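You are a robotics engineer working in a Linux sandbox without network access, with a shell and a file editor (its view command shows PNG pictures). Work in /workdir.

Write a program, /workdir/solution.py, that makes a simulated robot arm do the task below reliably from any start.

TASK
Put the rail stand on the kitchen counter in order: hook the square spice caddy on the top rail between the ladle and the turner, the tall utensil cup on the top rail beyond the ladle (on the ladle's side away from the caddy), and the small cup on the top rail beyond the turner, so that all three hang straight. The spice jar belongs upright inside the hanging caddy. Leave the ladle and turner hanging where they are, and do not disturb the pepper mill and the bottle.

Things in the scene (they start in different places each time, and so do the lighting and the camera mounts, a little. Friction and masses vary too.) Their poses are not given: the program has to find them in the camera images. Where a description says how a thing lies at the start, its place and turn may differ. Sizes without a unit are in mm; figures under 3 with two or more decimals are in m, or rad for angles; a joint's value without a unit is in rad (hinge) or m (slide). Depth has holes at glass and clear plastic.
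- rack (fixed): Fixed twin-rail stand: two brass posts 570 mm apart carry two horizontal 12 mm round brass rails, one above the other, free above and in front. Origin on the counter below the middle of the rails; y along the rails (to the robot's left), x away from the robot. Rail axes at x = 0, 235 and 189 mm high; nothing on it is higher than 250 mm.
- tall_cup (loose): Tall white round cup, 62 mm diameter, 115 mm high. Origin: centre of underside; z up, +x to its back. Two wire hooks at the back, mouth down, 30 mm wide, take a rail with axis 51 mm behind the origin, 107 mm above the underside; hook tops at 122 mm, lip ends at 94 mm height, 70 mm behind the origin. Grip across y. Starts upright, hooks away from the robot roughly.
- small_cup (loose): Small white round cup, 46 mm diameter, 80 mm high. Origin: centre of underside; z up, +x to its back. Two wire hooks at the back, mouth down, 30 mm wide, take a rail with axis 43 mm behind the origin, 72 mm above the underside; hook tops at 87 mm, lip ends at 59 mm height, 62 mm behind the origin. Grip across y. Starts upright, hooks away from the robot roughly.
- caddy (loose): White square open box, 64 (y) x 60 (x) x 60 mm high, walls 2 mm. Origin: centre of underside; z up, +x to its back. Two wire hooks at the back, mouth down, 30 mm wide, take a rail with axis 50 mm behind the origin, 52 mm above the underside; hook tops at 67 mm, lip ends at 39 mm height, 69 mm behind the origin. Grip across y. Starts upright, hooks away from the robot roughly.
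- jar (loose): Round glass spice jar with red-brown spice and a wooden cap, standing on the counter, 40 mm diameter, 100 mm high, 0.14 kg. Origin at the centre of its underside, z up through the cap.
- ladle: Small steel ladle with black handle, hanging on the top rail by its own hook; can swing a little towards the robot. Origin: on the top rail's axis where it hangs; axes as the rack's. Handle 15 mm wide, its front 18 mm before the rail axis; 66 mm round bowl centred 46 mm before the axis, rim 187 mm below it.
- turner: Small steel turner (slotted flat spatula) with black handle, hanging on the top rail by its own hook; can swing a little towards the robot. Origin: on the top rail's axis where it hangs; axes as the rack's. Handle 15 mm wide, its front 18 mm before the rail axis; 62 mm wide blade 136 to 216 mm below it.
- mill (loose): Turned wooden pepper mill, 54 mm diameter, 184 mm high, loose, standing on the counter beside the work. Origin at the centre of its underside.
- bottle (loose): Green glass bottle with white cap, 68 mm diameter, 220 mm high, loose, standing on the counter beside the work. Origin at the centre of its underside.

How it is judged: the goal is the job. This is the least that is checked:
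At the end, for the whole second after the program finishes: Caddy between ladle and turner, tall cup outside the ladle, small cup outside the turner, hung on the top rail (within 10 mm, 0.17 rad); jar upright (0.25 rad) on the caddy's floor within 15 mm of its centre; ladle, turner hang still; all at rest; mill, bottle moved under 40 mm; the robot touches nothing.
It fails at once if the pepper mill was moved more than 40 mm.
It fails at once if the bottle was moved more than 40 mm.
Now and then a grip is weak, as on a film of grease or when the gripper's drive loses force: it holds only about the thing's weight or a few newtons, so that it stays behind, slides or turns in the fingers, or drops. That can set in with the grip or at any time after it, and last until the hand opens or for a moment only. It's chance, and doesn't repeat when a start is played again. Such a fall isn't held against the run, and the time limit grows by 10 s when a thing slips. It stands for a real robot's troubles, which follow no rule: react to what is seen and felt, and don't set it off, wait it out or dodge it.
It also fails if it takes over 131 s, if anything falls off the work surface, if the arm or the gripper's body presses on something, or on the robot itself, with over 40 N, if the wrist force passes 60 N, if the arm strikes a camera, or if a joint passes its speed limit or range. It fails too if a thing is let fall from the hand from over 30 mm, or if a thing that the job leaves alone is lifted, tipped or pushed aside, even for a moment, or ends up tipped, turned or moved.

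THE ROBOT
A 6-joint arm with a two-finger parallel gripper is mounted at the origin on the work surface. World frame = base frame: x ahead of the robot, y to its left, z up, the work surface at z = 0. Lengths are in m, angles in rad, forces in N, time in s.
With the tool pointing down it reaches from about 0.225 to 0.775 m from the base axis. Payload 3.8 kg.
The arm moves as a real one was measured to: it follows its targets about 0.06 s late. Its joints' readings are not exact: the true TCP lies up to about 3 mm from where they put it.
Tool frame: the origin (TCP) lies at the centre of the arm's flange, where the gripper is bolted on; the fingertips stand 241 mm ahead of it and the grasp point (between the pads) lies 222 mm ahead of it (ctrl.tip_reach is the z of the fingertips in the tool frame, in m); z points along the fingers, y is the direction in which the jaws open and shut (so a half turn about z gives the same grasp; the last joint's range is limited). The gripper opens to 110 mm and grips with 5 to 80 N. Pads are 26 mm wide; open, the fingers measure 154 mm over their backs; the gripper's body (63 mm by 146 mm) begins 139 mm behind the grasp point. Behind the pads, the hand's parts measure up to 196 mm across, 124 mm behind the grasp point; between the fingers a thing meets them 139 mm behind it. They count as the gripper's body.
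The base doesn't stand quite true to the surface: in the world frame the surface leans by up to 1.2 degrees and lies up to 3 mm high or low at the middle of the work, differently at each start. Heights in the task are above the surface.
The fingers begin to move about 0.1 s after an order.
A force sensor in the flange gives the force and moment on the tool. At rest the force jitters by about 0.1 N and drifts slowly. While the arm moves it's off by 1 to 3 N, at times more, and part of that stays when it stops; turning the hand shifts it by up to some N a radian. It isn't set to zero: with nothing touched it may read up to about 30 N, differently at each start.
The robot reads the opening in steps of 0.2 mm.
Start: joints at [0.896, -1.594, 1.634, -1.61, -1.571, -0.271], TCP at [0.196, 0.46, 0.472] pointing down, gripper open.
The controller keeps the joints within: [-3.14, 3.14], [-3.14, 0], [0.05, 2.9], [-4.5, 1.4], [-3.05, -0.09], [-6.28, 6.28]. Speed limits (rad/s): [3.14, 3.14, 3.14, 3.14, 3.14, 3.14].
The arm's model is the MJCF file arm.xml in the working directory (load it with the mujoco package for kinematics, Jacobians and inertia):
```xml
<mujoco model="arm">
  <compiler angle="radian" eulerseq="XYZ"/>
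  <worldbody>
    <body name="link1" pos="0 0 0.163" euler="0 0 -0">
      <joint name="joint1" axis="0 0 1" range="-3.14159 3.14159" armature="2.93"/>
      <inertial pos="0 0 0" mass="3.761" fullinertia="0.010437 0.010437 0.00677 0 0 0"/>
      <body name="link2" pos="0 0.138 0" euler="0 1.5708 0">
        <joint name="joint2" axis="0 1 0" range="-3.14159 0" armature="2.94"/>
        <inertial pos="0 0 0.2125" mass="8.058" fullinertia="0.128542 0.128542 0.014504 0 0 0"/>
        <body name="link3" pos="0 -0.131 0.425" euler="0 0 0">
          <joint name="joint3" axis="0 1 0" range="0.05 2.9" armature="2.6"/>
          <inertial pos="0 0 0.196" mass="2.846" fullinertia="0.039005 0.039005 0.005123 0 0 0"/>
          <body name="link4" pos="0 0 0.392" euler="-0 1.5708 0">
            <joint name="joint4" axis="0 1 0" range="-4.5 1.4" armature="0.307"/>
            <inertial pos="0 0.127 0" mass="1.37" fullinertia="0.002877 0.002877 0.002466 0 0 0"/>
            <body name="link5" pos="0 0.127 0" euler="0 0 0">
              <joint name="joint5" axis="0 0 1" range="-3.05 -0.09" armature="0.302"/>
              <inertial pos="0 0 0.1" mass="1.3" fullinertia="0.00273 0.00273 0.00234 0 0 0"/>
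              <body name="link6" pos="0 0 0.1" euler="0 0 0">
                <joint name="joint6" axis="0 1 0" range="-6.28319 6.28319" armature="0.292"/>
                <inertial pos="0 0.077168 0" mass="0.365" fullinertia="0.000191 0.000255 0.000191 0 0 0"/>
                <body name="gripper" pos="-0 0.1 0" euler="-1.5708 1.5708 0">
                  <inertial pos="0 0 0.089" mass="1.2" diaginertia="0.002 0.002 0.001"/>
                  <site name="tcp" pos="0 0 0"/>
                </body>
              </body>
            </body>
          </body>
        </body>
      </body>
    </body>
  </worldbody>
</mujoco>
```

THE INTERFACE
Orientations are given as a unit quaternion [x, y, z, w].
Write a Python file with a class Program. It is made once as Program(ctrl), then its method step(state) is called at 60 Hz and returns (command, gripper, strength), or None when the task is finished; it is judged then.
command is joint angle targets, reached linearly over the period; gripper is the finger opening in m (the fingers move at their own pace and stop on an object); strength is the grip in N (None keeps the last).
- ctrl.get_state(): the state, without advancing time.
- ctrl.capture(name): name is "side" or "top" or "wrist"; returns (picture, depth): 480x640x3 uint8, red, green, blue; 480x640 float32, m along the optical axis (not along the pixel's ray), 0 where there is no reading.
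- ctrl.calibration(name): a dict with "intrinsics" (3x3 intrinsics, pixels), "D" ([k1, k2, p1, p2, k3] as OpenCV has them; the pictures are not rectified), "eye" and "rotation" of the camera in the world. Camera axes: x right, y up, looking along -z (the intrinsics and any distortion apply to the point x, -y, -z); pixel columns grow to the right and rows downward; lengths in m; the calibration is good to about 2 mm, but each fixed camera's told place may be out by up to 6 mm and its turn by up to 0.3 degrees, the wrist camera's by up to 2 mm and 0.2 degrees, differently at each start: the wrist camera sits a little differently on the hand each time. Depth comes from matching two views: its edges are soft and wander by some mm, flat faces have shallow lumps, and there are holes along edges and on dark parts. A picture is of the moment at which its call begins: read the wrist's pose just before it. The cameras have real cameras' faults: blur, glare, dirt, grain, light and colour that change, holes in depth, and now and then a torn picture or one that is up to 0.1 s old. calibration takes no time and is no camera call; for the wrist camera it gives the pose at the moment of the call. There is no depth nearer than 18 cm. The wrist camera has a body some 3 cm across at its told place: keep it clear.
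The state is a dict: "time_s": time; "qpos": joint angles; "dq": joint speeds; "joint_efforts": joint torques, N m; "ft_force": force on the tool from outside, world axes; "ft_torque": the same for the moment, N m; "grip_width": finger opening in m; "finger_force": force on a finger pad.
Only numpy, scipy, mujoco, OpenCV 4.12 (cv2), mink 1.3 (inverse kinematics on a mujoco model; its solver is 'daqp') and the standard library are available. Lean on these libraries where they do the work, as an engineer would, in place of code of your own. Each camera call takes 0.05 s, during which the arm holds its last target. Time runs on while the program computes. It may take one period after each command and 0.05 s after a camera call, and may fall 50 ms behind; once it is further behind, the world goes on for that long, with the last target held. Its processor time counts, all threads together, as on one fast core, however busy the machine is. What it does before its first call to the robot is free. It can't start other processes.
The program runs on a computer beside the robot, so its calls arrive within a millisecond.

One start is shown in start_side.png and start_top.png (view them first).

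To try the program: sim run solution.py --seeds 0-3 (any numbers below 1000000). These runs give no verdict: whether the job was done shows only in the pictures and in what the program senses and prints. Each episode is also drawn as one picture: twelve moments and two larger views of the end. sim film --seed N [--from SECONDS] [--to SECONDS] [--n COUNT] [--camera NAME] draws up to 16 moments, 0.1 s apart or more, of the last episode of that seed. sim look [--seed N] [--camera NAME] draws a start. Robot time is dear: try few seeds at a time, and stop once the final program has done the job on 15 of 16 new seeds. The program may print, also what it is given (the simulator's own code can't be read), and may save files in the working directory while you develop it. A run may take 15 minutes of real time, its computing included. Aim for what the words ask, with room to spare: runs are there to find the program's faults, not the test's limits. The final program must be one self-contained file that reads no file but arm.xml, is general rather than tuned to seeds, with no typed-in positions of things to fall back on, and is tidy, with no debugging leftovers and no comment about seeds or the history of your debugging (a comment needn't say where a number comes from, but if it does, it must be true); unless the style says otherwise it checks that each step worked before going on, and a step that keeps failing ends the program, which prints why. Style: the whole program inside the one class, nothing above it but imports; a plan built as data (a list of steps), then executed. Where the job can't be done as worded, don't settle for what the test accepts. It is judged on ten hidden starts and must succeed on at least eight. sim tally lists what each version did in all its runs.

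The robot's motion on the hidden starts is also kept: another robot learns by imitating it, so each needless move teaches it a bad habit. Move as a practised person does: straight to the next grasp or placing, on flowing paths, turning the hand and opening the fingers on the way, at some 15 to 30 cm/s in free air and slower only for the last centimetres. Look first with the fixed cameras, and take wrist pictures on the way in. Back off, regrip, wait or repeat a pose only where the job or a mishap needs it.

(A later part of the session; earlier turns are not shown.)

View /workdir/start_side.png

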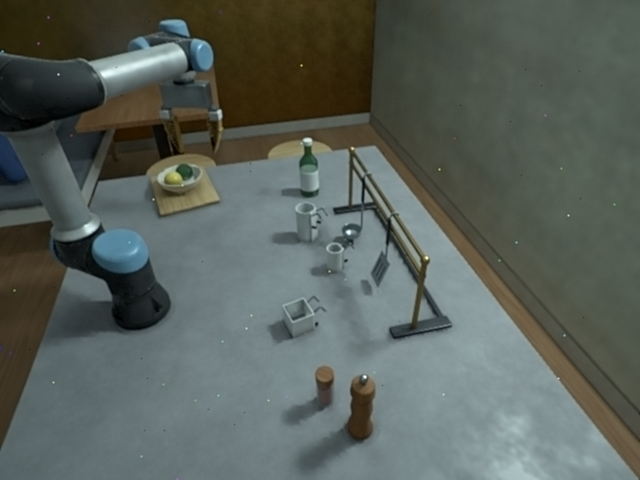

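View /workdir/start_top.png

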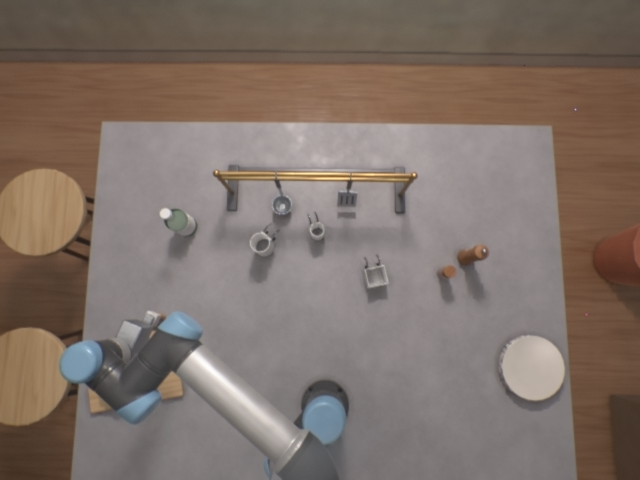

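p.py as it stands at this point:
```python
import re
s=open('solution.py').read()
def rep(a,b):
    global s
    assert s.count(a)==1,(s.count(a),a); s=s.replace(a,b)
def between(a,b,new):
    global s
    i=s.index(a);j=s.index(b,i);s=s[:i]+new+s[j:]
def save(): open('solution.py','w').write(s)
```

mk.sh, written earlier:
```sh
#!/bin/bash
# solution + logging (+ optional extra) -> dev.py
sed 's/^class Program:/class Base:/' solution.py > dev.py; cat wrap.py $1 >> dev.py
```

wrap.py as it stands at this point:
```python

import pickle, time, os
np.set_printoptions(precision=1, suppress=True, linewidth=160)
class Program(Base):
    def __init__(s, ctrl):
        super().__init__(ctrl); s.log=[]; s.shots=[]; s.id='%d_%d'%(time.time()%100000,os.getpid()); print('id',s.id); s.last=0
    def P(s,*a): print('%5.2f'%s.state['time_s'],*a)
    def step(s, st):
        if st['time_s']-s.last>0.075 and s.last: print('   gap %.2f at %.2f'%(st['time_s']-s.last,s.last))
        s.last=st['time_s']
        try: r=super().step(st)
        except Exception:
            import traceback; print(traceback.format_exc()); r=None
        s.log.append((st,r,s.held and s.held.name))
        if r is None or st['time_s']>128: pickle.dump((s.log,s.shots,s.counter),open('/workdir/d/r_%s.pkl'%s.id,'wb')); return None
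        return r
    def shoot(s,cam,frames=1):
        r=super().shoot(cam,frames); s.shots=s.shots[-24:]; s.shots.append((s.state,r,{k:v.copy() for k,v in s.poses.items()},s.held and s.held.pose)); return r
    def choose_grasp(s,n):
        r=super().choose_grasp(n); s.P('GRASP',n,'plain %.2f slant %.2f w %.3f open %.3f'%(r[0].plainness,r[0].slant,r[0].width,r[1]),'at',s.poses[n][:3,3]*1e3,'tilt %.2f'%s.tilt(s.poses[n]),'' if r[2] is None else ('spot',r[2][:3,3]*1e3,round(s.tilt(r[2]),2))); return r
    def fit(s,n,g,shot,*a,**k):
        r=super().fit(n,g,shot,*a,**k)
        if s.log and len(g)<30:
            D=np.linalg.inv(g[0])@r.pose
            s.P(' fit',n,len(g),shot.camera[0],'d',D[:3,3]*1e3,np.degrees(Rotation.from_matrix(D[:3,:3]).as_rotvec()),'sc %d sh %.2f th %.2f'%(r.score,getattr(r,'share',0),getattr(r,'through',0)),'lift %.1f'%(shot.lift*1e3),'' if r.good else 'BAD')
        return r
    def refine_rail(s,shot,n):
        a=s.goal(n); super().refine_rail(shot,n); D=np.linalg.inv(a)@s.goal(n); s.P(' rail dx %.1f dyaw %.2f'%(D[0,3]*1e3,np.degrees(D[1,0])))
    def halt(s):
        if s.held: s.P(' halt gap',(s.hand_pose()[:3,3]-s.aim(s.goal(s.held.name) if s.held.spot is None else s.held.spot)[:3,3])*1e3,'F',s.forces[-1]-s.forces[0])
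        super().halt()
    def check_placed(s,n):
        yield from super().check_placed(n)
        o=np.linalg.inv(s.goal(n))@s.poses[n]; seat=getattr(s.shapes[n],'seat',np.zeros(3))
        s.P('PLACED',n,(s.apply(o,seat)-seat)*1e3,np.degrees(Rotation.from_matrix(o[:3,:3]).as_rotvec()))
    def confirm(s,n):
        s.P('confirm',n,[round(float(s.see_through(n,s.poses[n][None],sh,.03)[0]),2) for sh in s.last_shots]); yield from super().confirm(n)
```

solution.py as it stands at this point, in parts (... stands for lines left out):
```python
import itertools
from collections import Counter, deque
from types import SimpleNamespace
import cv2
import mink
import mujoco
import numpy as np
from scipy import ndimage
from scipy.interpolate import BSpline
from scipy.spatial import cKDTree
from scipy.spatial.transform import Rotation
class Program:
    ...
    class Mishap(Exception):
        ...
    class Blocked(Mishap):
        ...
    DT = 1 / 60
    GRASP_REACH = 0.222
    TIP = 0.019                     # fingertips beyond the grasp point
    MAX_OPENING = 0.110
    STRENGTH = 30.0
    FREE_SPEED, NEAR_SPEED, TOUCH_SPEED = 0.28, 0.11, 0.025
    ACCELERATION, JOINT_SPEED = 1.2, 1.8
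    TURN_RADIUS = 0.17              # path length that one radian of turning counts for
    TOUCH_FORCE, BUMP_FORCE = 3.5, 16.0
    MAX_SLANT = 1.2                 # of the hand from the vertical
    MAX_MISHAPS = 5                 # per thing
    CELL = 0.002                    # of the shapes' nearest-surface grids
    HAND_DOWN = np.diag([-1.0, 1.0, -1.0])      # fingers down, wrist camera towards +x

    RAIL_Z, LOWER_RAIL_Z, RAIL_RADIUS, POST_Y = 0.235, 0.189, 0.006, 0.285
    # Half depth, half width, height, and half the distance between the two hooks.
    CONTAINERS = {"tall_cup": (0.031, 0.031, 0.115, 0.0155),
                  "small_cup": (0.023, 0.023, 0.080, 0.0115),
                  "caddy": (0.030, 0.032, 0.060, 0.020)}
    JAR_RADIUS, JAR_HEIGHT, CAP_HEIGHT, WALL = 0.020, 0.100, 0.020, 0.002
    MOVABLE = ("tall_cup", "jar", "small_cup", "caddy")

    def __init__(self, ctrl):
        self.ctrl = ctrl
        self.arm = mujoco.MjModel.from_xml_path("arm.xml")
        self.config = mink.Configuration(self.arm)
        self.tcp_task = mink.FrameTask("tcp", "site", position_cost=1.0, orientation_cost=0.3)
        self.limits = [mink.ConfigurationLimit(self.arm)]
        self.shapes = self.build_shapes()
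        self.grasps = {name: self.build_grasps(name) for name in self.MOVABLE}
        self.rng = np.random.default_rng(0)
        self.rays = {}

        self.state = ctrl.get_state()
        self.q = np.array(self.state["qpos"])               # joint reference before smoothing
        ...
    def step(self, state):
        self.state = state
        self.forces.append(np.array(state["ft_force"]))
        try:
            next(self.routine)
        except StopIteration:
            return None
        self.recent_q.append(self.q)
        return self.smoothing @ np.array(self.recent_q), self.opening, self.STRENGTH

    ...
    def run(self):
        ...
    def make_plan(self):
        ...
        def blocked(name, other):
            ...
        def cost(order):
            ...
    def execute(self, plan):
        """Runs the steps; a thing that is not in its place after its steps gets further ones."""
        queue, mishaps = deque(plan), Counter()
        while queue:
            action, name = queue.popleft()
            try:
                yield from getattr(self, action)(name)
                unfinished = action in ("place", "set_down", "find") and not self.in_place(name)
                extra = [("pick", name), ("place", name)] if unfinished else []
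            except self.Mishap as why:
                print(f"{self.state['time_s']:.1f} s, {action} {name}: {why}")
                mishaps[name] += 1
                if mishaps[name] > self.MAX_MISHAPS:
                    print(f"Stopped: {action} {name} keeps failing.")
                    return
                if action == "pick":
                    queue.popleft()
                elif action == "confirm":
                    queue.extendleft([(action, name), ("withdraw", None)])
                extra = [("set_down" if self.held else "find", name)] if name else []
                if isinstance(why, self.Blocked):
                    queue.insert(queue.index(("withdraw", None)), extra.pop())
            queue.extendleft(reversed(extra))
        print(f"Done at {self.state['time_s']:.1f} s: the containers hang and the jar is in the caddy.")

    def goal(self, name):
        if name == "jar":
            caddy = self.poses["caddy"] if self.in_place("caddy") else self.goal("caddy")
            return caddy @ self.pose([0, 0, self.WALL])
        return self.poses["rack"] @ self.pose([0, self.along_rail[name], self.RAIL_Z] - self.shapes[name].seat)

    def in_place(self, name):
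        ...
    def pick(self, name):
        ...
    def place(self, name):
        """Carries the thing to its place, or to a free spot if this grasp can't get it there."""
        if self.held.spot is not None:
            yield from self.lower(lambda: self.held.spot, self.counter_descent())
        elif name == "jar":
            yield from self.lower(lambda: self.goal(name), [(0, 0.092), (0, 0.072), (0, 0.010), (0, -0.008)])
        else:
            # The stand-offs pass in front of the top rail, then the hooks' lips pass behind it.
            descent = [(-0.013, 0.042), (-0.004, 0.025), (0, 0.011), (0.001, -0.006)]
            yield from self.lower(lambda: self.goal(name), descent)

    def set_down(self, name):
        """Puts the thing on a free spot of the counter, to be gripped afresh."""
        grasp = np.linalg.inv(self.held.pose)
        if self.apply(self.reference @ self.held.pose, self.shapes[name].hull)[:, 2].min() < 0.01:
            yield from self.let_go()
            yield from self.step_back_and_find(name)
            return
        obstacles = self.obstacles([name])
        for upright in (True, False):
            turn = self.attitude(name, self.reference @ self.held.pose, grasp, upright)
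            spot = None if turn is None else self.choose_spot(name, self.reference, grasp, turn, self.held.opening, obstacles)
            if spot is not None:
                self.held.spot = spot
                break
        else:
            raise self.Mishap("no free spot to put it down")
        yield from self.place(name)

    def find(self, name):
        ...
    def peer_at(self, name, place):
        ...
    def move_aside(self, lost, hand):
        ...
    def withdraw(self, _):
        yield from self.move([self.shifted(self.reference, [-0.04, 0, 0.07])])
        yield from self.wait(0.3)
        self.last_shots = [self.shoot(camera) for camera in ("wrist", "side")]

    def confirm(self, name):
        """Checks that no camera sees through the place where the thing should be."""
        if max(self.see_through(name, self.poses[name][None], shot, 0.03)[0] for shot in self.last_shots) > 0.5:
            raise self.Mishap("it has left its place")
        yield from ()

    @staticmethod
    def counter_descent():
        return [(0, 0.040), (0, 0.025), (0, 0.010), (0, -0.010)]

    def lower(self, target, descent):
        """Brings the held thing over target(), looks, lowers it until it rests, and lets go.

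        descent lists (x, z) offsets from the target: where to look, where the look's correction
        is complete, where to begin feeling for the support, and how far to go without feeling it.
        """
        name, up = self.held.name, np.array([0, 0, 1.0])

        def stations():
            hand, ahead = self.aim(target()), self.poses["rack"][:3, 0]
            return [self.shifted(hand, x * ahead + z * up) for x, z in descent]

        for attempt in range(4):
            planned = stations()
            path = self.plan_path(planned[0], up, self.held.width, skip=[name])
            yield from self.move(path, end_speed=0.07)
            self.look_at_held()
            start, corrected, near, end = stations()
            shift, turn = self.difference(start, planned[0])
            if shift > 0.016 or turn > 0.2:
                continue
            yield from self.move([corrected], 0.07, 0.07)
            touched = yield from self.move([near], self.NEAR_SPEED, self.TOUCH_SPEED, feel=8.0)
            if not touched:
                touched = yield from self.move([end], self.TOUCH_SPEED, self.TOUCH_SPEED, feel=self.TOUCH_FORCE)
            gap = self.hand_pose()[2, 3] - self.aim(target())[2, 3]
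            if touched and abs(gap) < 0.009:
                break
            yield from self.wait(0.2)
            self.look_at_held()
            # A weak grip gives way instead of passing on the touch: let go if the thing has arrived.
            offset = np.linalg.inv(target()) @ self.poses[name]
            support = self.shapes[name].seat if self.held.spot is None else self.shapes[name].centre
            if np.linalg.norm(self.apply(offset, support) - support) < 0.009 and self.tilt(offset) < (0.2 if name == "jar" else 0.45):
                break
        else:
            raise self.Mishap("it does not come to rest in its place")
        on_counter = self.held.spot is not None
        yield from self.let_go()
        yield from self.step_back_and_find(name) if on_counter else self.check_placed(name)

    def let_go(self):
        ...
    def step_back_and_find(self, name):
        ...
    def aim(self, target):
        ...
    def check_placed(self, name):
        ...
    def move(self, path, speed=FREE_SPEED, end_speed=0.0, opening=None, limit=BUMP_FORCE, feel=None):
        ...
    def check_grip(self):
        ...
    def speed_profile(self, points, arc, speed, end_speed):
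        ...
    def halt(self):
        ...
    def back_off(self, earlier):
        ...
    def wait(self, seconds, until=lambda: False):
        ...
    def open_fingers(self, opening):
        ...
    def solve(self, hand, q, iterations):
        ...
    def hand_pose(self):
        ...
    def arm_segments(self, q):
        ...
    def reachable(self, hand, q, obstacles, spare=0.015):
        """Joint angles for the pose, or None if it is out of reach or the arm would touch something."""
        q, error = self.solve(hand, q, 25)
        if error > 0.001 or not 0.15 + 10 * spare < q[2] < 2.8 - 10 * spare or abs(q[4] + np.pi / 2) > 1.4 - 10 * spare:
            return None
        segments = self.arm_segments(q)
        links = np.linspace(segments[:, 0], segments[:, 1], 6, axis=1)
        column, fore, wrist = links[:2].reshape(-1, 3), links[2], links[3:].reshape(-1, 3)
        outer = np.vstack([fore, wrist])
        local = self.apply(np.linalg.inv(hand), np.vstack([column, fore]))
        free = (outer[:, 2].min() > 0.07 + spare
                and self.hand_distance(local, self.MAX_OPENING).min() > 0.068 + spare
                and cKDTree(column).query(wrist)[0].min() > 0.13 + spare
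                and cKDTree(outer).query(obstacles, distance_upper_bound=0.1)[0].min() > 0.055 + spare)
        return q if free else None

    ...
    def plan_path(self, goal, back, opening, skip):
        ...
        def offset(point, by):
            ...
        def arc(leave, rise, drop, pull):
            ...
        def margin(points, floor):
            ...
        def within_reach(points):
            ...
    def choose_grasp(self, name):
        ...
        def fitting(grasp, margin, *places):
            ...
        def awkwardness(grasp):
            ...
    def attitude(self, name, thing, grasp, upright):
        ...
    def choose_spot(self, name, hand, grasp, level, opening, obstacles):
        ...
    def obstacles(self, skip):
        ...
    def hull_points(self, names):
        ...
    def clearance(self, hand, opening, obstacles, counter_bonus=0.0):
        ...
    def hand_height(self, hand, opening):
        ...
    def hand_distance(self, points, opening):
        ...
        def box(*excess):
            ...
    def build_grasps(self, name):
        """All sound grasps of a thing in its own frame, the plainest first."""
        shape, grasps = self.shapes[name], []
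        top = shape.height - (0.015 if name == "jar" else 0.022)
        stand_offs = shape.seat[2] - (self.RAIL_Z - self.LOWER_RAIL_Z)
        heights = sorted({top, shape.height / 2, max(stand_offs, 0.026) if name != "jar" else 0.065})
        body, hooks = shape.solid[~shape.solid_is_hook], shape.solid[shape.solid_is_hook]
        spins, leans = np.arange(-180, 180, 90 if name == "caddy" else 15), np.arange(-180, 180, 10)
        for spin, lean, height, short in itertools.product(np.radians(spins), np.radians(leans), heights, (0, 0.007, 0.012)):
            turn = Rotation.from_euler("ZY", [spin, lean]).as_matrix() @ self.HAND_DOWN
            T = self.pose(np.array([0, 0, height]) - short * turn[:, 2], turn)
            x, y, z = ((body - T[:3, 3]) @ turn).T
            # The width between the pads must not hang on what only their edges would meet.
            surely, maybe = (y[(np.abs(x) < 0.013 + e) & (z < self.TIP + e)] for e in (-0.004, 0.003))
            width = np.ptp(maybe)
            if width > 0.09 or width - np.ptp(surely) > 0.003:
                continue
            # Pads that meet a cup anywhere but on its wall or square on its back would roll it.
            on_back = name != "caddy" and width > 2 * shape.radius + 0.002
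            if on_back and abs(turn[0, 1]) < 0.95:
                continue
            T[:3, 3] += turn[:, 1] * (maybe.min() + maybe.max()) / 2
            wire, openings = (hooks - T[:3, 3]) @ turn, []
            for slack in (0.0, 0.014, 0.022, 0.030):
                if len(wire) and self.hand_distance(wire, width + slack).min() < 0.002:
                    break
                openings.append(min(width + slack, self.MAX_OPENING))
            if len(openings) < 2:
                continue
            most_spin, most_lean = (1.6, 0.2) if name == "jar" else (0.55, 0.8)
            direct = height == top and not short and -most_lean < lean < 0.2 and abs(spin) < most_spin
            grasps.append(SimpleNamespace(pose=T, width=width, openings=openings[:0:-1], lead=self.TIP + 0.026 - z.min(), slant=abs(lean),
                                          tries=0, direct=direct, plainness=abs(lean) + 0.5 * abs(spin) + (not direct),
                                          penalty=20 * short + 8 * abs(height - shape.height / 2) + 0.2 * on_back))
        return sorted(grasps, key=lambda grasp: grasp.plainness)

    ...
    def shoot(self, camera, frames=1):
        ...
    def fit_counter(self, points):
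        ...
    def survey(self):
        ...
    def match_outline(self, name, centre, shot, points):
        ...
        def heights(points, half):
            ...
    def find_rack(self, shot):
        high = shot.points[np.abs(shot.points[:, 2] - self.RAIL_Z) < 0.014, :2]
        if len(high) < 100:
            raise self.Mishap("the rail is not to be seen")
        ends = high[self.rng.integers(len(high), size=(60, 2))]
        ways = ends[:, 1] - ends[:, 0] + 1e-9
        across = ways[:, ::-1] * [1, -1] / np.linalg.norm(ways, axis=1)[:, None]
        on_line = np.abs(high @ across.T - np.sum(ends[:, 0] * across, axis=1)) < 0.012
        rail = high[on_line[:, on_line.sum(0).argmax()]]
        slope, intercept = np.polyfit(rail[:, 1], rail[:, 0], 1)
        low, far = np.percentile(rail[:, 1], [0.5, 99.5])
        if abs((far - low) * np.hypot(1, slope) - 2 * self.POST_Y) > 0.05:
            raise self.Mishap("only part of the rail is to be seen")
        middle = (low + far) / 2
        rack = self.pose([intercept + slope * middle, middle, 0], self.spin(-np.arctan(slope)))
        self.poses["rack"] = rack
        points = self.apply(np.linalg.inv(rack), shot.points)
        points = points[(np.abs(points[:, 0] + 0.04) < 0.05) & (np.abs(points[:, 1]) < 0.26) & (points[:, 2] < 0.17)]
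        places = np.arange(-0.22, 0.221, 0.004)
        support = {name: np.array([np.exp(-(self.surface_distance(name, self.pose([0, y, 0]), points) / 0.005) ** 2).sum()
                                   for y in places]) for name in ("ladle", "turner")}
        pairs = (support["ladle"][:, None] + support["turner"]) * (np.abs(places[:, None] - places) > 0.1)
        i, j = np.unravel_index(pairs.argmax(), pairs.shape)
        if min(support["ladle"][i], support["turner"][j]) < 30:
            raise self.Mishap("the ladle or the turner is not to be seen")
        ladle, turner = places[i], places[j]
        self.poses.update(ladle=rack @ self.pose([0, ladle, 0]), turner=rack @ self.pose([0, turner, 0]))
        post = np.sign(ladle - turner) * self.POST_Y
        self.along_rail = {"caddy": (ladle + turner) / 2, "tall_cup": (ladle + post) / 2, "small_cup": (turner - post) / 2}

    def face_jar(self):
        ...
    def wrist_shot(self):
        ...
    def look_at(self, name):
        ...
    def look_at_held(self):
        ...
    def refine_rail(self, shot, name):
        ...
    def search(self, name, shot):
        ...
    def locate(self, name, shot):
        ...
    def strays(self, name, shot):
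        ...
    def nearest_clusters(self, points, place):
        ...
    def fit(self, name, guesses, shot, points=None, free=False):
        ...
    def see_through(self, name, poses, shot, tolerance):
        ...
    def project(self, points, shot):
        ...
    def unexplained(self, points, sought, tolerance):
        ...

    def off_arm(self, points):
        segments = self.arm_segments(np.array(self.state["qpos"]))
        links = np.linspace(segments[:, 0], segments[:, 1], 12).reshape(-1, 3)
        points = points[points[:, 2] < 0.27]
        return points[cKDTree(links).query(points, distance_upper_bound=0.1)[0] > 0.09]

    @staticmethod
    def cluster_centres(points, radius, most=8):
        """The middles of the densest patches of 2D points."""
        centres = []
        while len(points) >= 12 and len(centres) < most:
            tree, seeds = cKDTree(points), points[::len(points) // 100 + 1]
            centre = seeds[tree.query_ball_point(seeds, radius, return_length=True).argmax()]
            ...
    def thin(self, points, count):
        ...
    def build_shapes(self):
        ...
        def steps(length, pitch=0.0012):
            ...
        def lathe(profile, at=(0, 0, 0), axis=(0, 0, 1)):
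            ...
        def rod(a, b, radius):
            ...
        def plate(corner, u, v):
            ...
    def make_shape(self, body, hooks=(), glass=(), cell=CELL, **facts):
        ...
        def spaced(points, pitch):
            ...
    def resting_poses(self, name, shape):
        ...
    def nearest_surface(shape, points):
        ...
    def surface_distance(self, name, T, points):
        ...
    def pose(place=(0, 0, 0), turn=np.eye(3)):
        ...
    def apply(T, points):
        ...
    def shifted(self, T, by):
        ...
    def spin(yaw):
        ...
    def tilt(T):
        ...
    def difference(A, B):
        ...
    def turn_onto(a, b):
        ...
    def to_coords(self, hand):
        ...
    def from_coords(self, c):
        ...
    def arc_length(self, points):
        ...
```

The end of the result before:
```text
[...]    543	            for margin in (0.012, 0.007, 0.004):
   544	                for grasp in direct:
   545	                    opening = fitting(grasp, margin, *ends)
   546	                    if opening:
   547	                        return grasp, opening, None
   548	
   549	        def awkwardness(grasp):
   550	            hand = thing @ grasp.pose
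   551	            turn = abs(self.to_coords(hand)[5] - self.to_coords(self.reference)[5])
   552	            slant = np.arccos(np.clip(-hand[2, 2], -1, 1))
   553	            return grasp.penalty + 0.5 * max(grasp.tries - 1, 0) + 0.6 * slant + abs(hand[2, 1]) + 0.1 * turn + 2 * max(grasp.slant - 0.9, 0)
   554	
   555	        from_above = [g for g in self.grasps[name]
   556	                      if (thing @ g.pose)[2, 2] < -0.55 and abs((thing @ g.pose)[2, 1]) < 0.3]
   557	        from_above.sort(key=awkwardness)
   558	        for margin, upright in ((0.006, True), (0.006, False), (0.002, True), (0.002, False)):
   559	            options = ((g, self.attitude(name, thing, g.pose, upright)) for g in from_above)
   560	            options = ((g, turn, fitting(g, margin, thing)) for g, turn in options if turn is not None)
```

```bash
cd /workdir; cat > p1.py <<'E'
from p import *
between("        queue, mishaps = deque(plan), Counter()","    def goal(self",'''        queue, mishaps, rounds = deque(plan), Counter(), Counter()
        while queue:
            action, name = queue.popleft()
            try:
                yield from getattr(self, action)(name)
                unfinished = action in ("place", "set_down", "find") and not self.in_place(name)
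                extra = [("pick", name), ("place", name)] if unfinished else []
                rounds[name] += unfinished
                trouble = "no way of gripping it gets it to its place"
            except self.Mishap as why:
                print(f"{self.state['time_s']:.1f} s, {action} {name or 'hand'}: {why}")
                mishaps[name] += 1
                trouble = str(why)
                if action == "pick":
                    queue.popleft()                 # its "place"
                elif action == "confirm":
                    queue.extendleft([(action, name), ("withdraw", None)])
                extra = [("set_down" if self.held else "find", name)] if name else []
                if isinstance(why, self.Blocked):
                    queue.insert(queue.index(("withdraw", None)), extra.pop())
            if mishaps[name] > self.MAX_MISHAPS or rounds[name] > self.MAX_ROUNDS:
                print(f"Stopped, {action} {name or 'hand'} keeps failing: {trouble}.")
                return
            queue.extendleft(reversed(extra))
        print(f"Done at {self.state['time_s']:.1f} s: the containers hang and the jar is in the caddy.")

''')
rep("    MAX_MISHAPS = 5                 # per thing\n","    MAX_MISHAPS, MAX_ROUNDS = 5, 8  # per thing: failed steps, and further rounds of pick and place\n")
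rep('''    MOVABLE = ("tall_cup", "jar", "small_cup", "caddy")
''','''    MOVABLE = ("tall_cup", "jar", "small_cup", "caddy")

    # Ways down to a resting place, as (x, z) offsets from it: where to look, where the look's
    # correction is complete, where to begin feeling for the support, and how far to go at most.
    # At the rail the stand-offs pass in front of it, then the hooks' lips pass behind it.
    ONTO_RAIL = ((-0.013, 0.042), (-0.004, 0.025), (0, 0.011), (0.001, -0.006))
    INTO_CADDY = ((0, 0.092), (0, 0.072), (0, 0.010), (0, -0.008))
    ONTO_COUNTER = ((0, 0.040), (0, 0.025), (0, 0.010), (0, -0.010))
''')
between("            yield from self.lower(lambda: self.held.spot","    def set_down",'''            yield from self.lower(lambda: self.held.spot, self.ONTO_COUNTER)
        else:
            yield from self.lower(lambda: self.goal(name), self.INTO_CADDY if name == "jar" else self.ONTO_RAIL)

''')
between("    @staticmethod\n    def counter_descent","        name, up = self.held.name",'''    def lower(self, target, descent):
        """Brings the held thing over target(), looks, lowers it until it rests, and lets go."""
''')
rep("self.shifted(self.reference, [-0.04, 0, 0.07])","self.reference @ self.pose([0.035, 0, -0.07])")
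rep('''            self.look_at_held()
            start, corrected''','''            try:
                self.look_at_held()
            except self.Mishap:                     # it may be the picture that was bad
                yield from self.wait(0.25)
                self.look_at_held()
            start, corrected''')
rep('''        if max(self.see_through(name, self.poses[name][None], shot, 0.03)[0] for shot in self.last_shots) > 0.5:
''','''        if any(self.see_through(name, self.poses[name][None], shot, 0.03)[0] > 0.5 for shot in self.last_shots):
''')
save()
E
python p1.py; awk 'length>120{print NR": "$0}' solution.py; sed -n '270,330p' solution.py
```

```text
222:             spot = None if turn is None else self.choose_spot(name, self.reference, grasp, turn, self.held.opening, obstacles)
300:             if np.linalg.norm(self.apply(offset, support) - support) < 0.009 and self.tilt(offset) < (0.2 if name == "jar" else 0.45):
439:         ends = [(np.zeros(3), base), (upper, elbow), (fore, wrist1), (wrist1, wrist2), (wrist2, wrist3), (wrist3, flange)]
535:             hands = [T @ grasp.pose @ self.pose([0, 0, -back]) for T in places for back in (0, 0.04, grasp.lead, grasp.lead + 0.03)]
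537:                 if all(self.clearance(hand, opening, obstacles, counter_bonus=margin - 0.004) > margin for hand in hands):
538:                     return opening if all(self.reachable(h, self.q, obstacles) is not None for h in hands[::3]) else None
555:             return grasp.penalty + 0.5 * max(grasp.tries - 1, 0) + 0.6 * slant + abs(hand[2, 1]) + 0.1 * turn + 2 * max(grasp.slant - 0.9, 0)
586:         spots = np.array([[r * np.cos(a), r * np.sin(a)] for r in np.arange(0.36, 0.58, 0.04) for a in np.arange(-0.9, 0.91, 0.1)])
651:         for spin, lean, height, short in itertools.product(np.radians(spins), np.radians(leans), heights, (0, 0.007, 0.012)):
674:             grasps.append(SimpleNamespace(pose=T, width=width, openings=openings[:0:-1], lead=self.TIP + 0.026 - z.min(), slant=abs(lean),
692:         eye = np.linalg.inv(self.counter) @ self.pose(calibration["eye"], Rotation.from_quat(calibration["rotation"]).as_matrix())
704:         points = self.apply(fix, points[usable & (points @ fix[2, :3] + fix[2, 3] > (0.007 if camera == "wrist" else 0.014))])
706:         return SimpleNamespace(camera=camera, points=points, eye=fix @ eye, lens=lens, hand=hand, level=level, lift=fix[2, 3],
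715:         design, keep = np.c_[points[:, :2], np.ones(len(points))], np.abs(points[:, 2] - np.median(points[:, 2])) < 0.012
793:         support = {name: np.array([np.exp(-(self.surface_distance(name, self.pose([0, y, 0]), points) / 0.005) ** 2).sum()
802:         self.along_rail = {"caddy": (ladle + turner) / 2, "tall_cup": (ladle + post) / 2, "small_cup": (turner - post) / 2}
892:             guesses = [self.pose(turn=self.spin(yaw)) @ rest for rest in shape.rests for yaw in np.arange(12) * np.pi / 6]
934:                 jacobian = np.concatenate([normal, np.cross(sample - centres[:, None], normal) / 0.04], axis=2)[..., axes]
937:                 change[:, axes] = np.linalg.solve(weighted @ jacobian + 0.3 * np.eye(len(axes)), weighted @ residual[..., None])[..., 0]
955:         pixels, depth = self.project(self.shapes[name].probes @ poses[:, :3, :3].transpose(0, 2, 1) + poses[:, None, :3, 3], shot)
1043:                 hooks += [rod((back, y, rail_z - 0.003), apex, 0.002), rod(apex, (rail_x + 0.017, y, rail_z - 0.011), 0.002)]
1047:         shapes["jar"] = self.make_shape([lathe([(r, h - self.CAP_HEIGHT), (r, h), (0, h)])], radius=r, height=h, seat=np.zeros(3),
1049:         shapes["bottle"] = self.make_shape([lathe([(0.034, 0), (0.034, 0.14), (0.015, 0.18), (0.015, 0.22), (0, 0.22)])], radius=0.034)
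1050:         shapes["mill"] = self.make_shape([lathe([(0.027, 0), (0.021, 0.06), (0.023, 0.155), (0.008, 0.17), (0.008, 0.184), (0, 0.184)])], radius=0.027)
1053:         shapes["ladle"] = self.make_shape(handle + [rod((-0.013, 0, 0.048), (-0.013, 0, 0.145), 0.003), lathe(bowl, (-0.046, 0, 0))])
1056:         rack = [rod((0, -self.POST_Y, z), (0, self.POST_Y, z), self.RAIL_RADIUS) for z in (self.RAIL_Z, self.LOWER_RAIL_Z)]
1058:             rack += [rod((0, y, 0), (0, y, 0.249), 0.008), plate([-0.06, y - 0.017, 0.012], [0.17, 0, 0], [0, 0.034, 0])]
1059:         shapes["rack"] = self.make_shape(rack + [rod((0.08, -self.POST_Y, 0.005), (0.08, self.POST_Y, 0.005), 0.005)], cell=0.004)
1079:         nearest = surface[owner[tuple(ndimage.distance_transform_edt(owner < 0, return_distances=False, return_indices=True))].ravel()]
1085:         return SimpleNamespace(origin=origin, size=size, cell=cell, centre=centre, visible=surface[spaced(surface[:, :3], 0.003), :3],
1160:         pieces = np.maximum(np.linalg.norm(change[:, :3], axis=1), self.TURN_RADIUS * np.linalg.norm(change[:, 3:], axis=1))

        def stations():
            hand, ahead = self.aim(target()), self.poses["rack"][:3, 0]
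            return [self.shifted(hand, x * ahead + z * up) for x, z in descent]

        for attempt in range(4):
            planned = stations()
            path = self.plan_path(planned[0], up, self.held.width, skip=[name])
            yield from self.move(path, end_speed=0.07)
            try:
                self.look_at_held()
            except self.Mishap:                     # it may be the picture that was bad
                yield from self.wait(0.25)
                self.look_at_held()
            start, corrected, near, end = stations()
            shift, turn = self.difference(start, planned[0])
            if shift > 0.016 or turn > 0.2:
                continue
            yield from self.move([corrected], 0.07, 0.07)
            touched = yield from self.move([near], self.NEAR_SPEED, self.TOUCH_SPEED, feel=8.0)
            if not touched:
                touched = yield from self.move([end], self.TOUCH_SPEED, self.TOUCH_SPEED, feel=self.TOUCH_FORCE)
            gap = self.hand_pose()[2, 3] - self.aim(target())[2, 3]
            if touched and abs(gap) < 0.009:
                break
            yield from self.wait(0.2)
            self.look_at_held()
            # A weak grip gives way instead of passing on the touch: let go if the thing has arrived.
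            offset = np.linalg.inv(target()) @ self.poses[name]
            support = self.shapes[name].seat if self.held.spot is None else self.shapes[name].centre
            if np.linalg.norm(self.apply(offset, support) - support) < 0.009 and self.tilt(offset) < (0.2 if name == "jar" else 0.45):
                break
        else:
            raise self.Mishap("it does not come to rest in its place")
        on_counter = self.held.spot is not None
        yield from self.let_go()
        yield from self.step_back_and_find(name) if on_counter else self.check_placed(name)

    def let_go(self):
        held, self.held = self.held, None
        self.poses[held.name] = self.hand_pose() @ held.pose
        yield from self.open_fingers(held.opening)

    def step_back_and_find(self, name):
        yield from self.move([self.reference @ self.pose([0, 0, -0.06])])
        yield from self.find(name)

    def aim(self, target):
        """The hand pose that brings the held thing to the target."""
        return target @ np.linalg.inv(self.held.pose)

    def check_placed(self, name):
        for attempt in range(3):
            shot = self.shoot("wrist")
            fit = self.fit(name, [self.poses[name], self.goal(name)], shot, free=True)
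            if fit.good:
                self.poses[name] = fit.pose
                if self.in_place(name):
                    return
            yield from self.wait(0.3)
        raise self.Mishap("it did not stay in its place when let go")
```

```bash
cd /workdir; cat > p1.py <<'E'
from p import *
rep('''            spot = None if turn is None else self.choose_spot(name, self.reference, grasp, turn, self.held.opening, obstacles)
''','''            if turn is None:
                continue
            spot = self.choose_spot(name, self.reference, grasp, turn, self.held.opening, obstacles)
''')
rep('''            if np.linalg.norm(self.apply(offset, support) - support) < 0.009 and self.tilt(offset) < (0.2 if name == "jar" else 0.45):
''','''            miss = np.linalg.norm(self.apply(offset, support) - support)
            if miss < 0.009 and self.tilt(offset) < (0.2 if name == "jar" else 0.45):
''')
rep("(fore, wrist1), (wrist1, wrist2), (wrist2","(fore, wrist1),\n                (wrist1, wrist2), (wrist2")
between("            hands = [T @ grasp.pose @ self.pose([0, 0, -back])","            return None\n\n        if self.tilt(thing)",'''            backs = (0, 0.04, grasp.lead, grasp.lead + 0.03)
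            hands = [T @ grasp.pose @ self.pose([0, 0, -back]) for T in places for back in backs]
            for opening in grasp.openings:
                if all(self.clearance(H, opening, obstacles, counter_bonus=margin - 0.004) > margin for H in hands):
                    in_reach = all(self.reachable(H, self.q, obstacles) is not None for H in hands[::3])
                    return opening if in_reach else None
''')
rep("return grasp.penalty + 0.5 * max(grasp.tries - 1, 0) + 0.6 * slant + abs(hand[2, 1]) + 0.1 * turn + 2 * max(grasp.slant - 0.9, 0)",
"return (grasp.penalty + 0.5 * max(grasp.tries - 1, 0) + 2 * max(grasp.slant - 0.9, 0)\n                    + 0.6 * slant + abs(hand[2, 1]) + 0.1 * turn)")
rep("r * np.sin(a)] for r in np.arange(0.36","r * np.sin(a)]\n                          for r in np.arange(0.36")
rep("        spins, leans = np.arange(-180, 180, 90 if name == \"caddy\" else 15), np.arange(-180, 180, 10)\n","        spins = np.radians(np.arange(-180, 180, 90 if name == \"caddy\" else 15))\n        leans = np.radians(np.arange(-180, 180, 10))\n")
rep("product(np.radians(spins), np.radians(leans),","product(spins, leans,")
between("            grasps.append(SimpleNamespace(pose=T","        return sorted(grasps",'''            grasps.append(SimpleNamespace(
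                pose=T, width=width, openings=openings[:0:-1], slant=abs(lean), tries=0,
                lead=self.TIP + 0.026 - z.min(),    # how far back the fingertips are well clear of the thing
                direct=direct,                      # whether it can take the thing straight to its place
                plainness=abs(lean) + 0.5 * abs(spin) + (not direct),
                penalty=20 * short + 8 * abs(height - shape.height / 2) + 0.2 * on_back))
''')
rep('''        eye = np.linalg.inv(self.counter) @ self.pose(calibration["eye"], Rotation.from_quat(calibration["rotation"]).as_matrix())
''','''        eye = self.pose(calibration["eye"], Rotation.from_quat(calibration["rotation"]).as_matrix())
        eye = np.linalg.inv(self.counter) @ eye
''')
rep('''        points = self.apply(fix, points[usable & (points @ fix[2, :3] + fix[2, 3] > (0.007 if camera == "wrist" else 0.014))])
''','''        raised = points @ fix[2, :3] + fix[2, 3] > (0.007 if camera == "wrist" else 0.014)
        points = self.apply(fix, points[usable & raised])
''')
rep("level=level, lift=fix[2, 3],\n                               nearest","level=level,\n                               lift=fix[2, 3], nearest")
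rep("        design, keep = np.c_[points[:, :2], np.ones(len(points))], np.abs","        design = np.c_[points[:, :2], np.ones(len(points))]\n        keep = np.abs")
between("        support = {name: np.array([np.exp","        pairs = (support",'''        support = {}
        for name in ("ladle", "turner"):
            distances = np.array([self.surface_distance(name, self.pose([0, y, 0]), points) for y in places])
            support[name] = np.exp(-(distances / 0.005) ** 2).sum(1)
''')
rep('''(ladle + post) / 2, "small_cup"''','''(ladle + post) / 2,\n                           "small_cup"''')
rep("@ rest for rest in shape.rests for yaw","@ rest\n                       for rest in shape.rests for yaw")
rep('''                jacobian = np.concatenate([normal, np.cross(sample - centres[:, None], normal) / 0.04], axis=2)[..., axes]
''','''                lever = np.cross(sample - centres[:, None], normal) / 0.04
                jacobian = np.concatenate([normal, lever], axis=2)[..., axes]
''')
rep("np.linalg.solve(weighted @ jacobian + 0.3 * np.eye(len(axes)), weighted","np.linalg.solve(weighted @ jacobian + 0.3 * np.eye(len(axes)),\n                                                  weighted")
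rep("        pixels, depth = self.project(self.shapes[name].probes @ poses[:, :3, :3].transpose(0, 2, 1) + poses[:, None, :3, 3], shot)\n","        probes = self.shapes[name].probes @ poses[:, :3, :3].transpose(0, 2, 1) + poses[:, None, :3, 3]\n        pixels, depth = self.project(probes, shot)\n")
rep("apex, 0.002), rod(apex,","apex, 0.002),\n                          rod(apex,")
between('        shapes["jar"] = self.make_shape','        handle = ','''        cap, glass = [(r, h - self.CAP_HEIGHT), (r, h), (0, h)], [(0, 0), (r, 0), (r, h - self.CAP_HEIGHT)]
        shapes["jar"] = self.make_shape([lathe(cap)], glass=[lathe(glass)], radius=r, height=h, seat=np.zeros(3))
        bottle = [(0.034, 0), (0.034, 0.14), (0.015, 0.18), (0.015, 0.22), (0, 0.22)]
        shapes["bottle"] = self.make_shape([lathe(bottle)], radius=0.034)
        mill = [(0.027, 0), (0.021, 0.06), (0.023, 0.155), (0.008, 0.17), (0.008, 0.184), (0, 0.184)]
        shapes["mill"] = self.make_shape([lathe(mill)], radius=0.027)
''')
rep("0.145), 0.003), lathe(bowl","0.145), 0.003),\n                                                    lathe(bowl")
rep("self.RAIL_RADIUS) for z in (self.RAIL_Z","self.RAIL_RADIUS)\n                for z in (self.RAIL_Z")
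rep("0.249), 0.008), plate(","0.249), 0.008),\n                     plate(")
rep('''        shapes["rack"] = self.make_shape(rack + [rod((0.08, -self.POST_Y, 0.005), (0.08, self.POST_Y, 0.005), 0.005)], cell=0.004)''','''        rack.append(rod((0.08, -self.POST_Y, 0.005), (0.08, self.POST_Y, 0.005), 0.005))
        shapes["rack"] = self.make_shape(rack, cell=0.004)''')
rep('''        nearest = surface[owner[tuple(ndimage.distance_transform_edt(owner < 0, return_distances=False, return_indices=True))].ravel()]
''','''        closest = ndimage.distance_transform_edt(owner < 0, return_distances=False, return_indices=True)
        nearest = surface[owner[tuple(closest)].ravel()]
''')
rep("centre=centre, visible=","centre=centre,\n                               visible=")
rep("axis=1), self.TURN_RADIUS * np","axis=1),\n                            self.TURN_RADIUS * np")
save()
E
python p1.py; awk 'length>120' solution.py; sim run solution.py --seeds 100-103
```

```text
seed 100: ran (29.11 s, 0.33 s of it while the program computed)
  peaks (forces smoothed over 0.04 s; joint_speed as a share of its limit): {'wrist_N': 7.73, 'joint_speed': 0.56}
  printed:
    Done at 27.8 s: the containers hang and the jar is in the caddy.
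seed 101: ran (27.42 s, 0.3 s of it while the program computed)
  peaks (forces smoothed over 0.04 s; joint_speed as a share of its limit): {'wrist_N': 6.81, 'joint_speed': 0.43}
  printed:
    Done at 26.1 s: the containers hang and the jar is in the caddy.
seed 102: ran (33.77 s, 0.52 s of it while the program computed)
  peaks (forces smoothed over 0.04 s; joint_speed as a share of its limit): {'wrist_N': 6.47, 'joint_speed': 0.46}
  printed:
    29.9 s, place jar: it did not stay in its place when let go
    30.9 s, pick jar: the caddy is not hanging yet
    31.4 s, pick jar: the caddy is not hanging yet
    31.7 s, pick jar: the caddy is not hanging yet
    32.1 s, pick jar: the caddy is not hanging yet
    32.4 s, pick jar: the caddy is not hanging yet
    Stopped, pick jar keeps failing: the caddy is not hanging yet.
seed 103: ran (28.54 s, 0.38 s of it while the program computed)
  peaks (forces smoothed over 0.04 s; joint_speed as a share of its limit): {'wrist_N': 6.73, 'joint_speed': 0.3}
  printed:
    Done at 27.2 s: the containers hang and the jar is in the caddy.
seed 100 drawn, picture: /workdir/pics/film_26_100.png
seed 101 drawn, picture: /workdir/pics/film_26_101.png
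seed 102 drawn, picture: /workdir/pics/film_26_102.png
seed 103 drawn, picture: /workdir/pics/film_26_103.png
4 run
```

View /workdir/pics/film_26_102.png

```bash
cd /workdir; sed -i "s/ sh %.2f th %.2f'%(r.score,getattr(r,'share',0),getattr(r,'through',0))/'%r.score/" wrap.py; ./mk.sh; sim run dev.py --seeds 102
```

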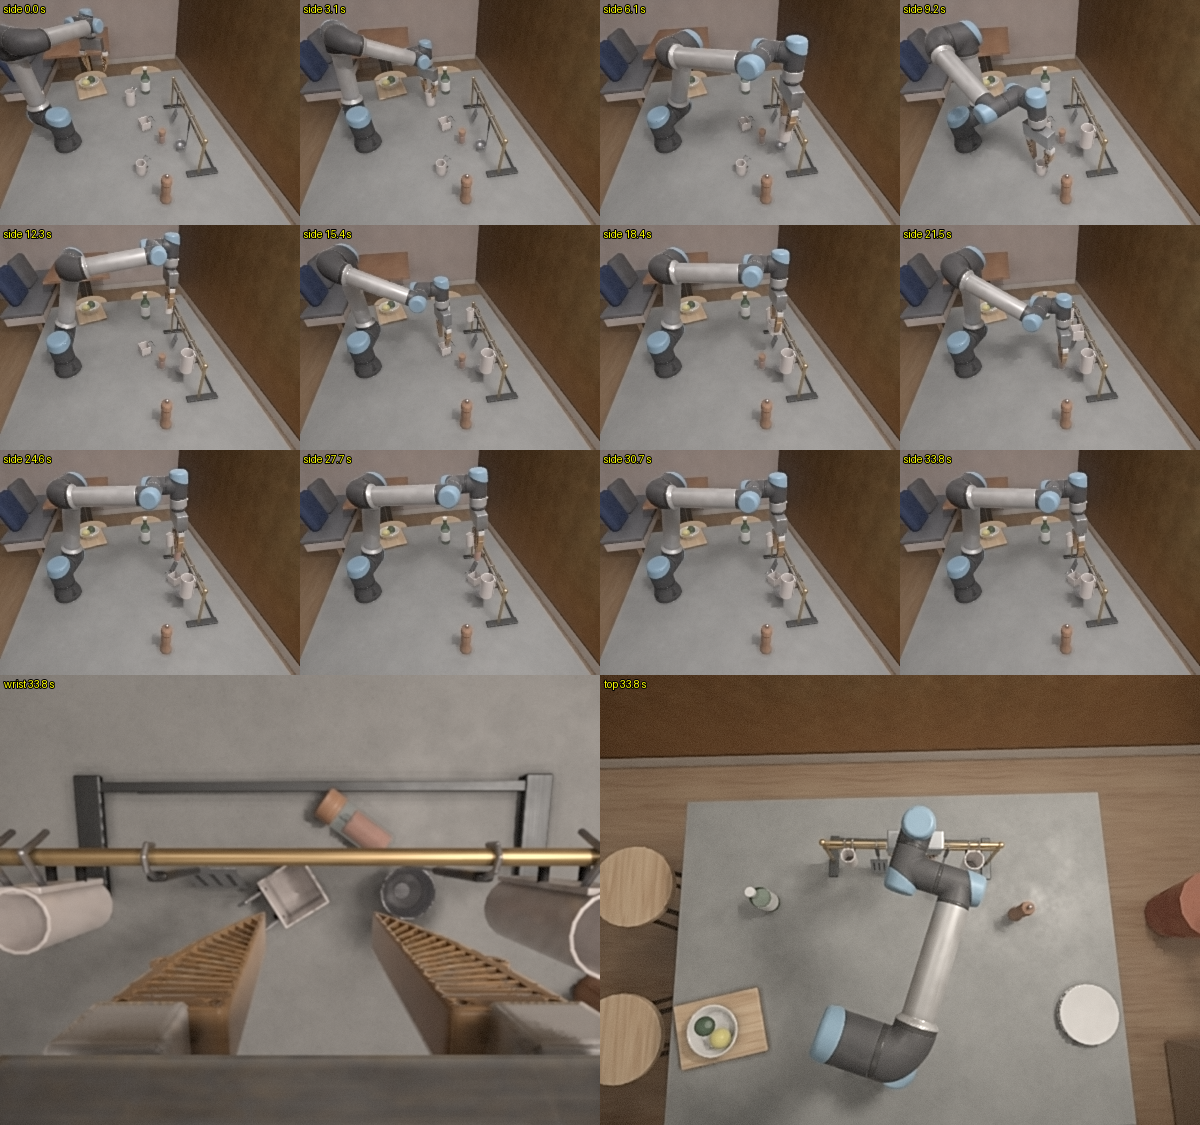

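```text
seed 102: ran (27.98 s, 0.35 s of it while the program computed)
  peaks (forces smoothed over 0.04 s; joint_speed as a share of its limit): {'wrist_N': 6.47, 'joint_speed': 0.46}
  printed:
    id 24218_11223
     0.20 GRASP tall_cup plain 0.00 slant 0.00 w 0.060 open 0.090 at [411.7 325.8   0. ] tilt 0.00 
     1.95  fit tall_cup 5 w d [-6.4  0.9  0. ] [ 0.   0.  -2.5] sc 1096 lift 0.5 
     6.07  fit tall_cup 1 w d [0.8 0.5 1.1] [-0.1 -0.1 -0.1] sc 1349 lift 0.4 
     6.07  rail dx -0.5 dyaw -1.34
     7.20  halt gap [ 0.9 -0.   2. ] F [ 4.7 -1.1  4.2]
     7.45  fit tall_cup 2 w d [ 1.6  1.  -1.2] [ 0.4 -0.5  1.4] sc 1104 lift -0.1 
     7.45 PLACED tall_cup [1.6 1.5 1.3] [ 0.4 -0.5  1.4]
     7.45 GRASP small_cup plain 0.00 slant 0.00 w 0.044 open 0.074 at [ 392.8 -281.2    0. ] tilt 0.00 
     8.85  fit small_cup 5 w d [-0.3  0.2  0. ] [0.  0.  0.9] sc 686 lift -0.1 
    12.57  fit small_cup 1 w d [0.7 0.4 1.1] [-0.3 -0.3 -2.5] sc 1124 lift -0.1 
    12.57  rail dx -7.4 dyaw 0.14
    13.70  halt gap [ 1.  -0.1  1.8] F [ 4.8 -0.5  3.8]
    13.95  fit small_cup 2 w d [ 1.3  0.4 -0.7] [-0.4 -0.8  0.6] sc 970 lift -0.1 
    13.95 PLACED small_cup [1.4 1.2 1.8] [-0.3 -0.9  0.6]
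    13.95 GRASP caddy plain 0.00 slant 0.00 w 0.062 open 0.092 at [463.3  50.9   0. ] tilt 0.00 
    15.35  fit caddy 5 w d [ 1.8 -1.2  0. ] [0.  0.  0.5] sc 1023 lift -0.0 
    18.15  fit caddy 1 w d [ 0.5  0.7 -0.1] [-0.2  0.1 -0.2] sc 1744 lift 0.1 
    18.15  rail dx 3.4 dyaw -0.20
    19.40  halt gap [ 0.8 -0.  -0.6] F [-1.2  0.9  7.9]
    19.65  fit caddy 2 w d [0.4 0.5 0.5] [ 0.3 -0.6  0. ] sc 1377 lift -0.1 
    19.65 PLACED caddy [0.7 0.3 0.4] [ 0.3 -0.6  0. ]
    19.65 GRASP jar plain 0.00 slant 0.00 w 0.040 open 0.070 at [ 543.5 -100.5    0. ] tilt 0.00 
    20.72  fit jar 1 w d [-1.8 -2.5  0. ] [  0.    0.  -15.4] sc 534 lift -0.0 
    23.45  fit jar 1 w d [-2.4 -0.2 -8.4] [ -0.7   1.4 -15.8] sc 994 lift 0.3 
    23.45  fit caddy 1 w d [-0.8 -1.1  0. ] [-0.6  0.3  0.5] sc 555 lift 0.3 
    25.33  fit jar 1 w d [0.2 0.1 7.9] [  0.4  -0.1 -21.5] sc 858 lift -0.2 
    25.33  fit caddy 1 w d [ 0.8  0.8 -0.1] [ 0.6 -0.4 -0.1] sc 513 lift -0.2 
    25.65  fit jar 2 w d [-0.4  0.  -0. ] [-0.3  0.1 -8.3] sc 698 lift -0.0 
    25.65 PLACED jar [-1.  -0.7 -0. ] [-0.6  0.3 -8.2]
    26.63 confirm tall_cup [0.01, 0.0]
    26.63 confirm small_cup [0.12, 0.0]
    26.63 confirm caddy [0.0, 0.0]
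    26.63 confirm jar [0.02, 0.0]
    Done at 26.6 s: the containers hang and the jar is in the caddy.
seed 102 drawn, picture: /workdir/pics/film_27_102.png
1 run
```

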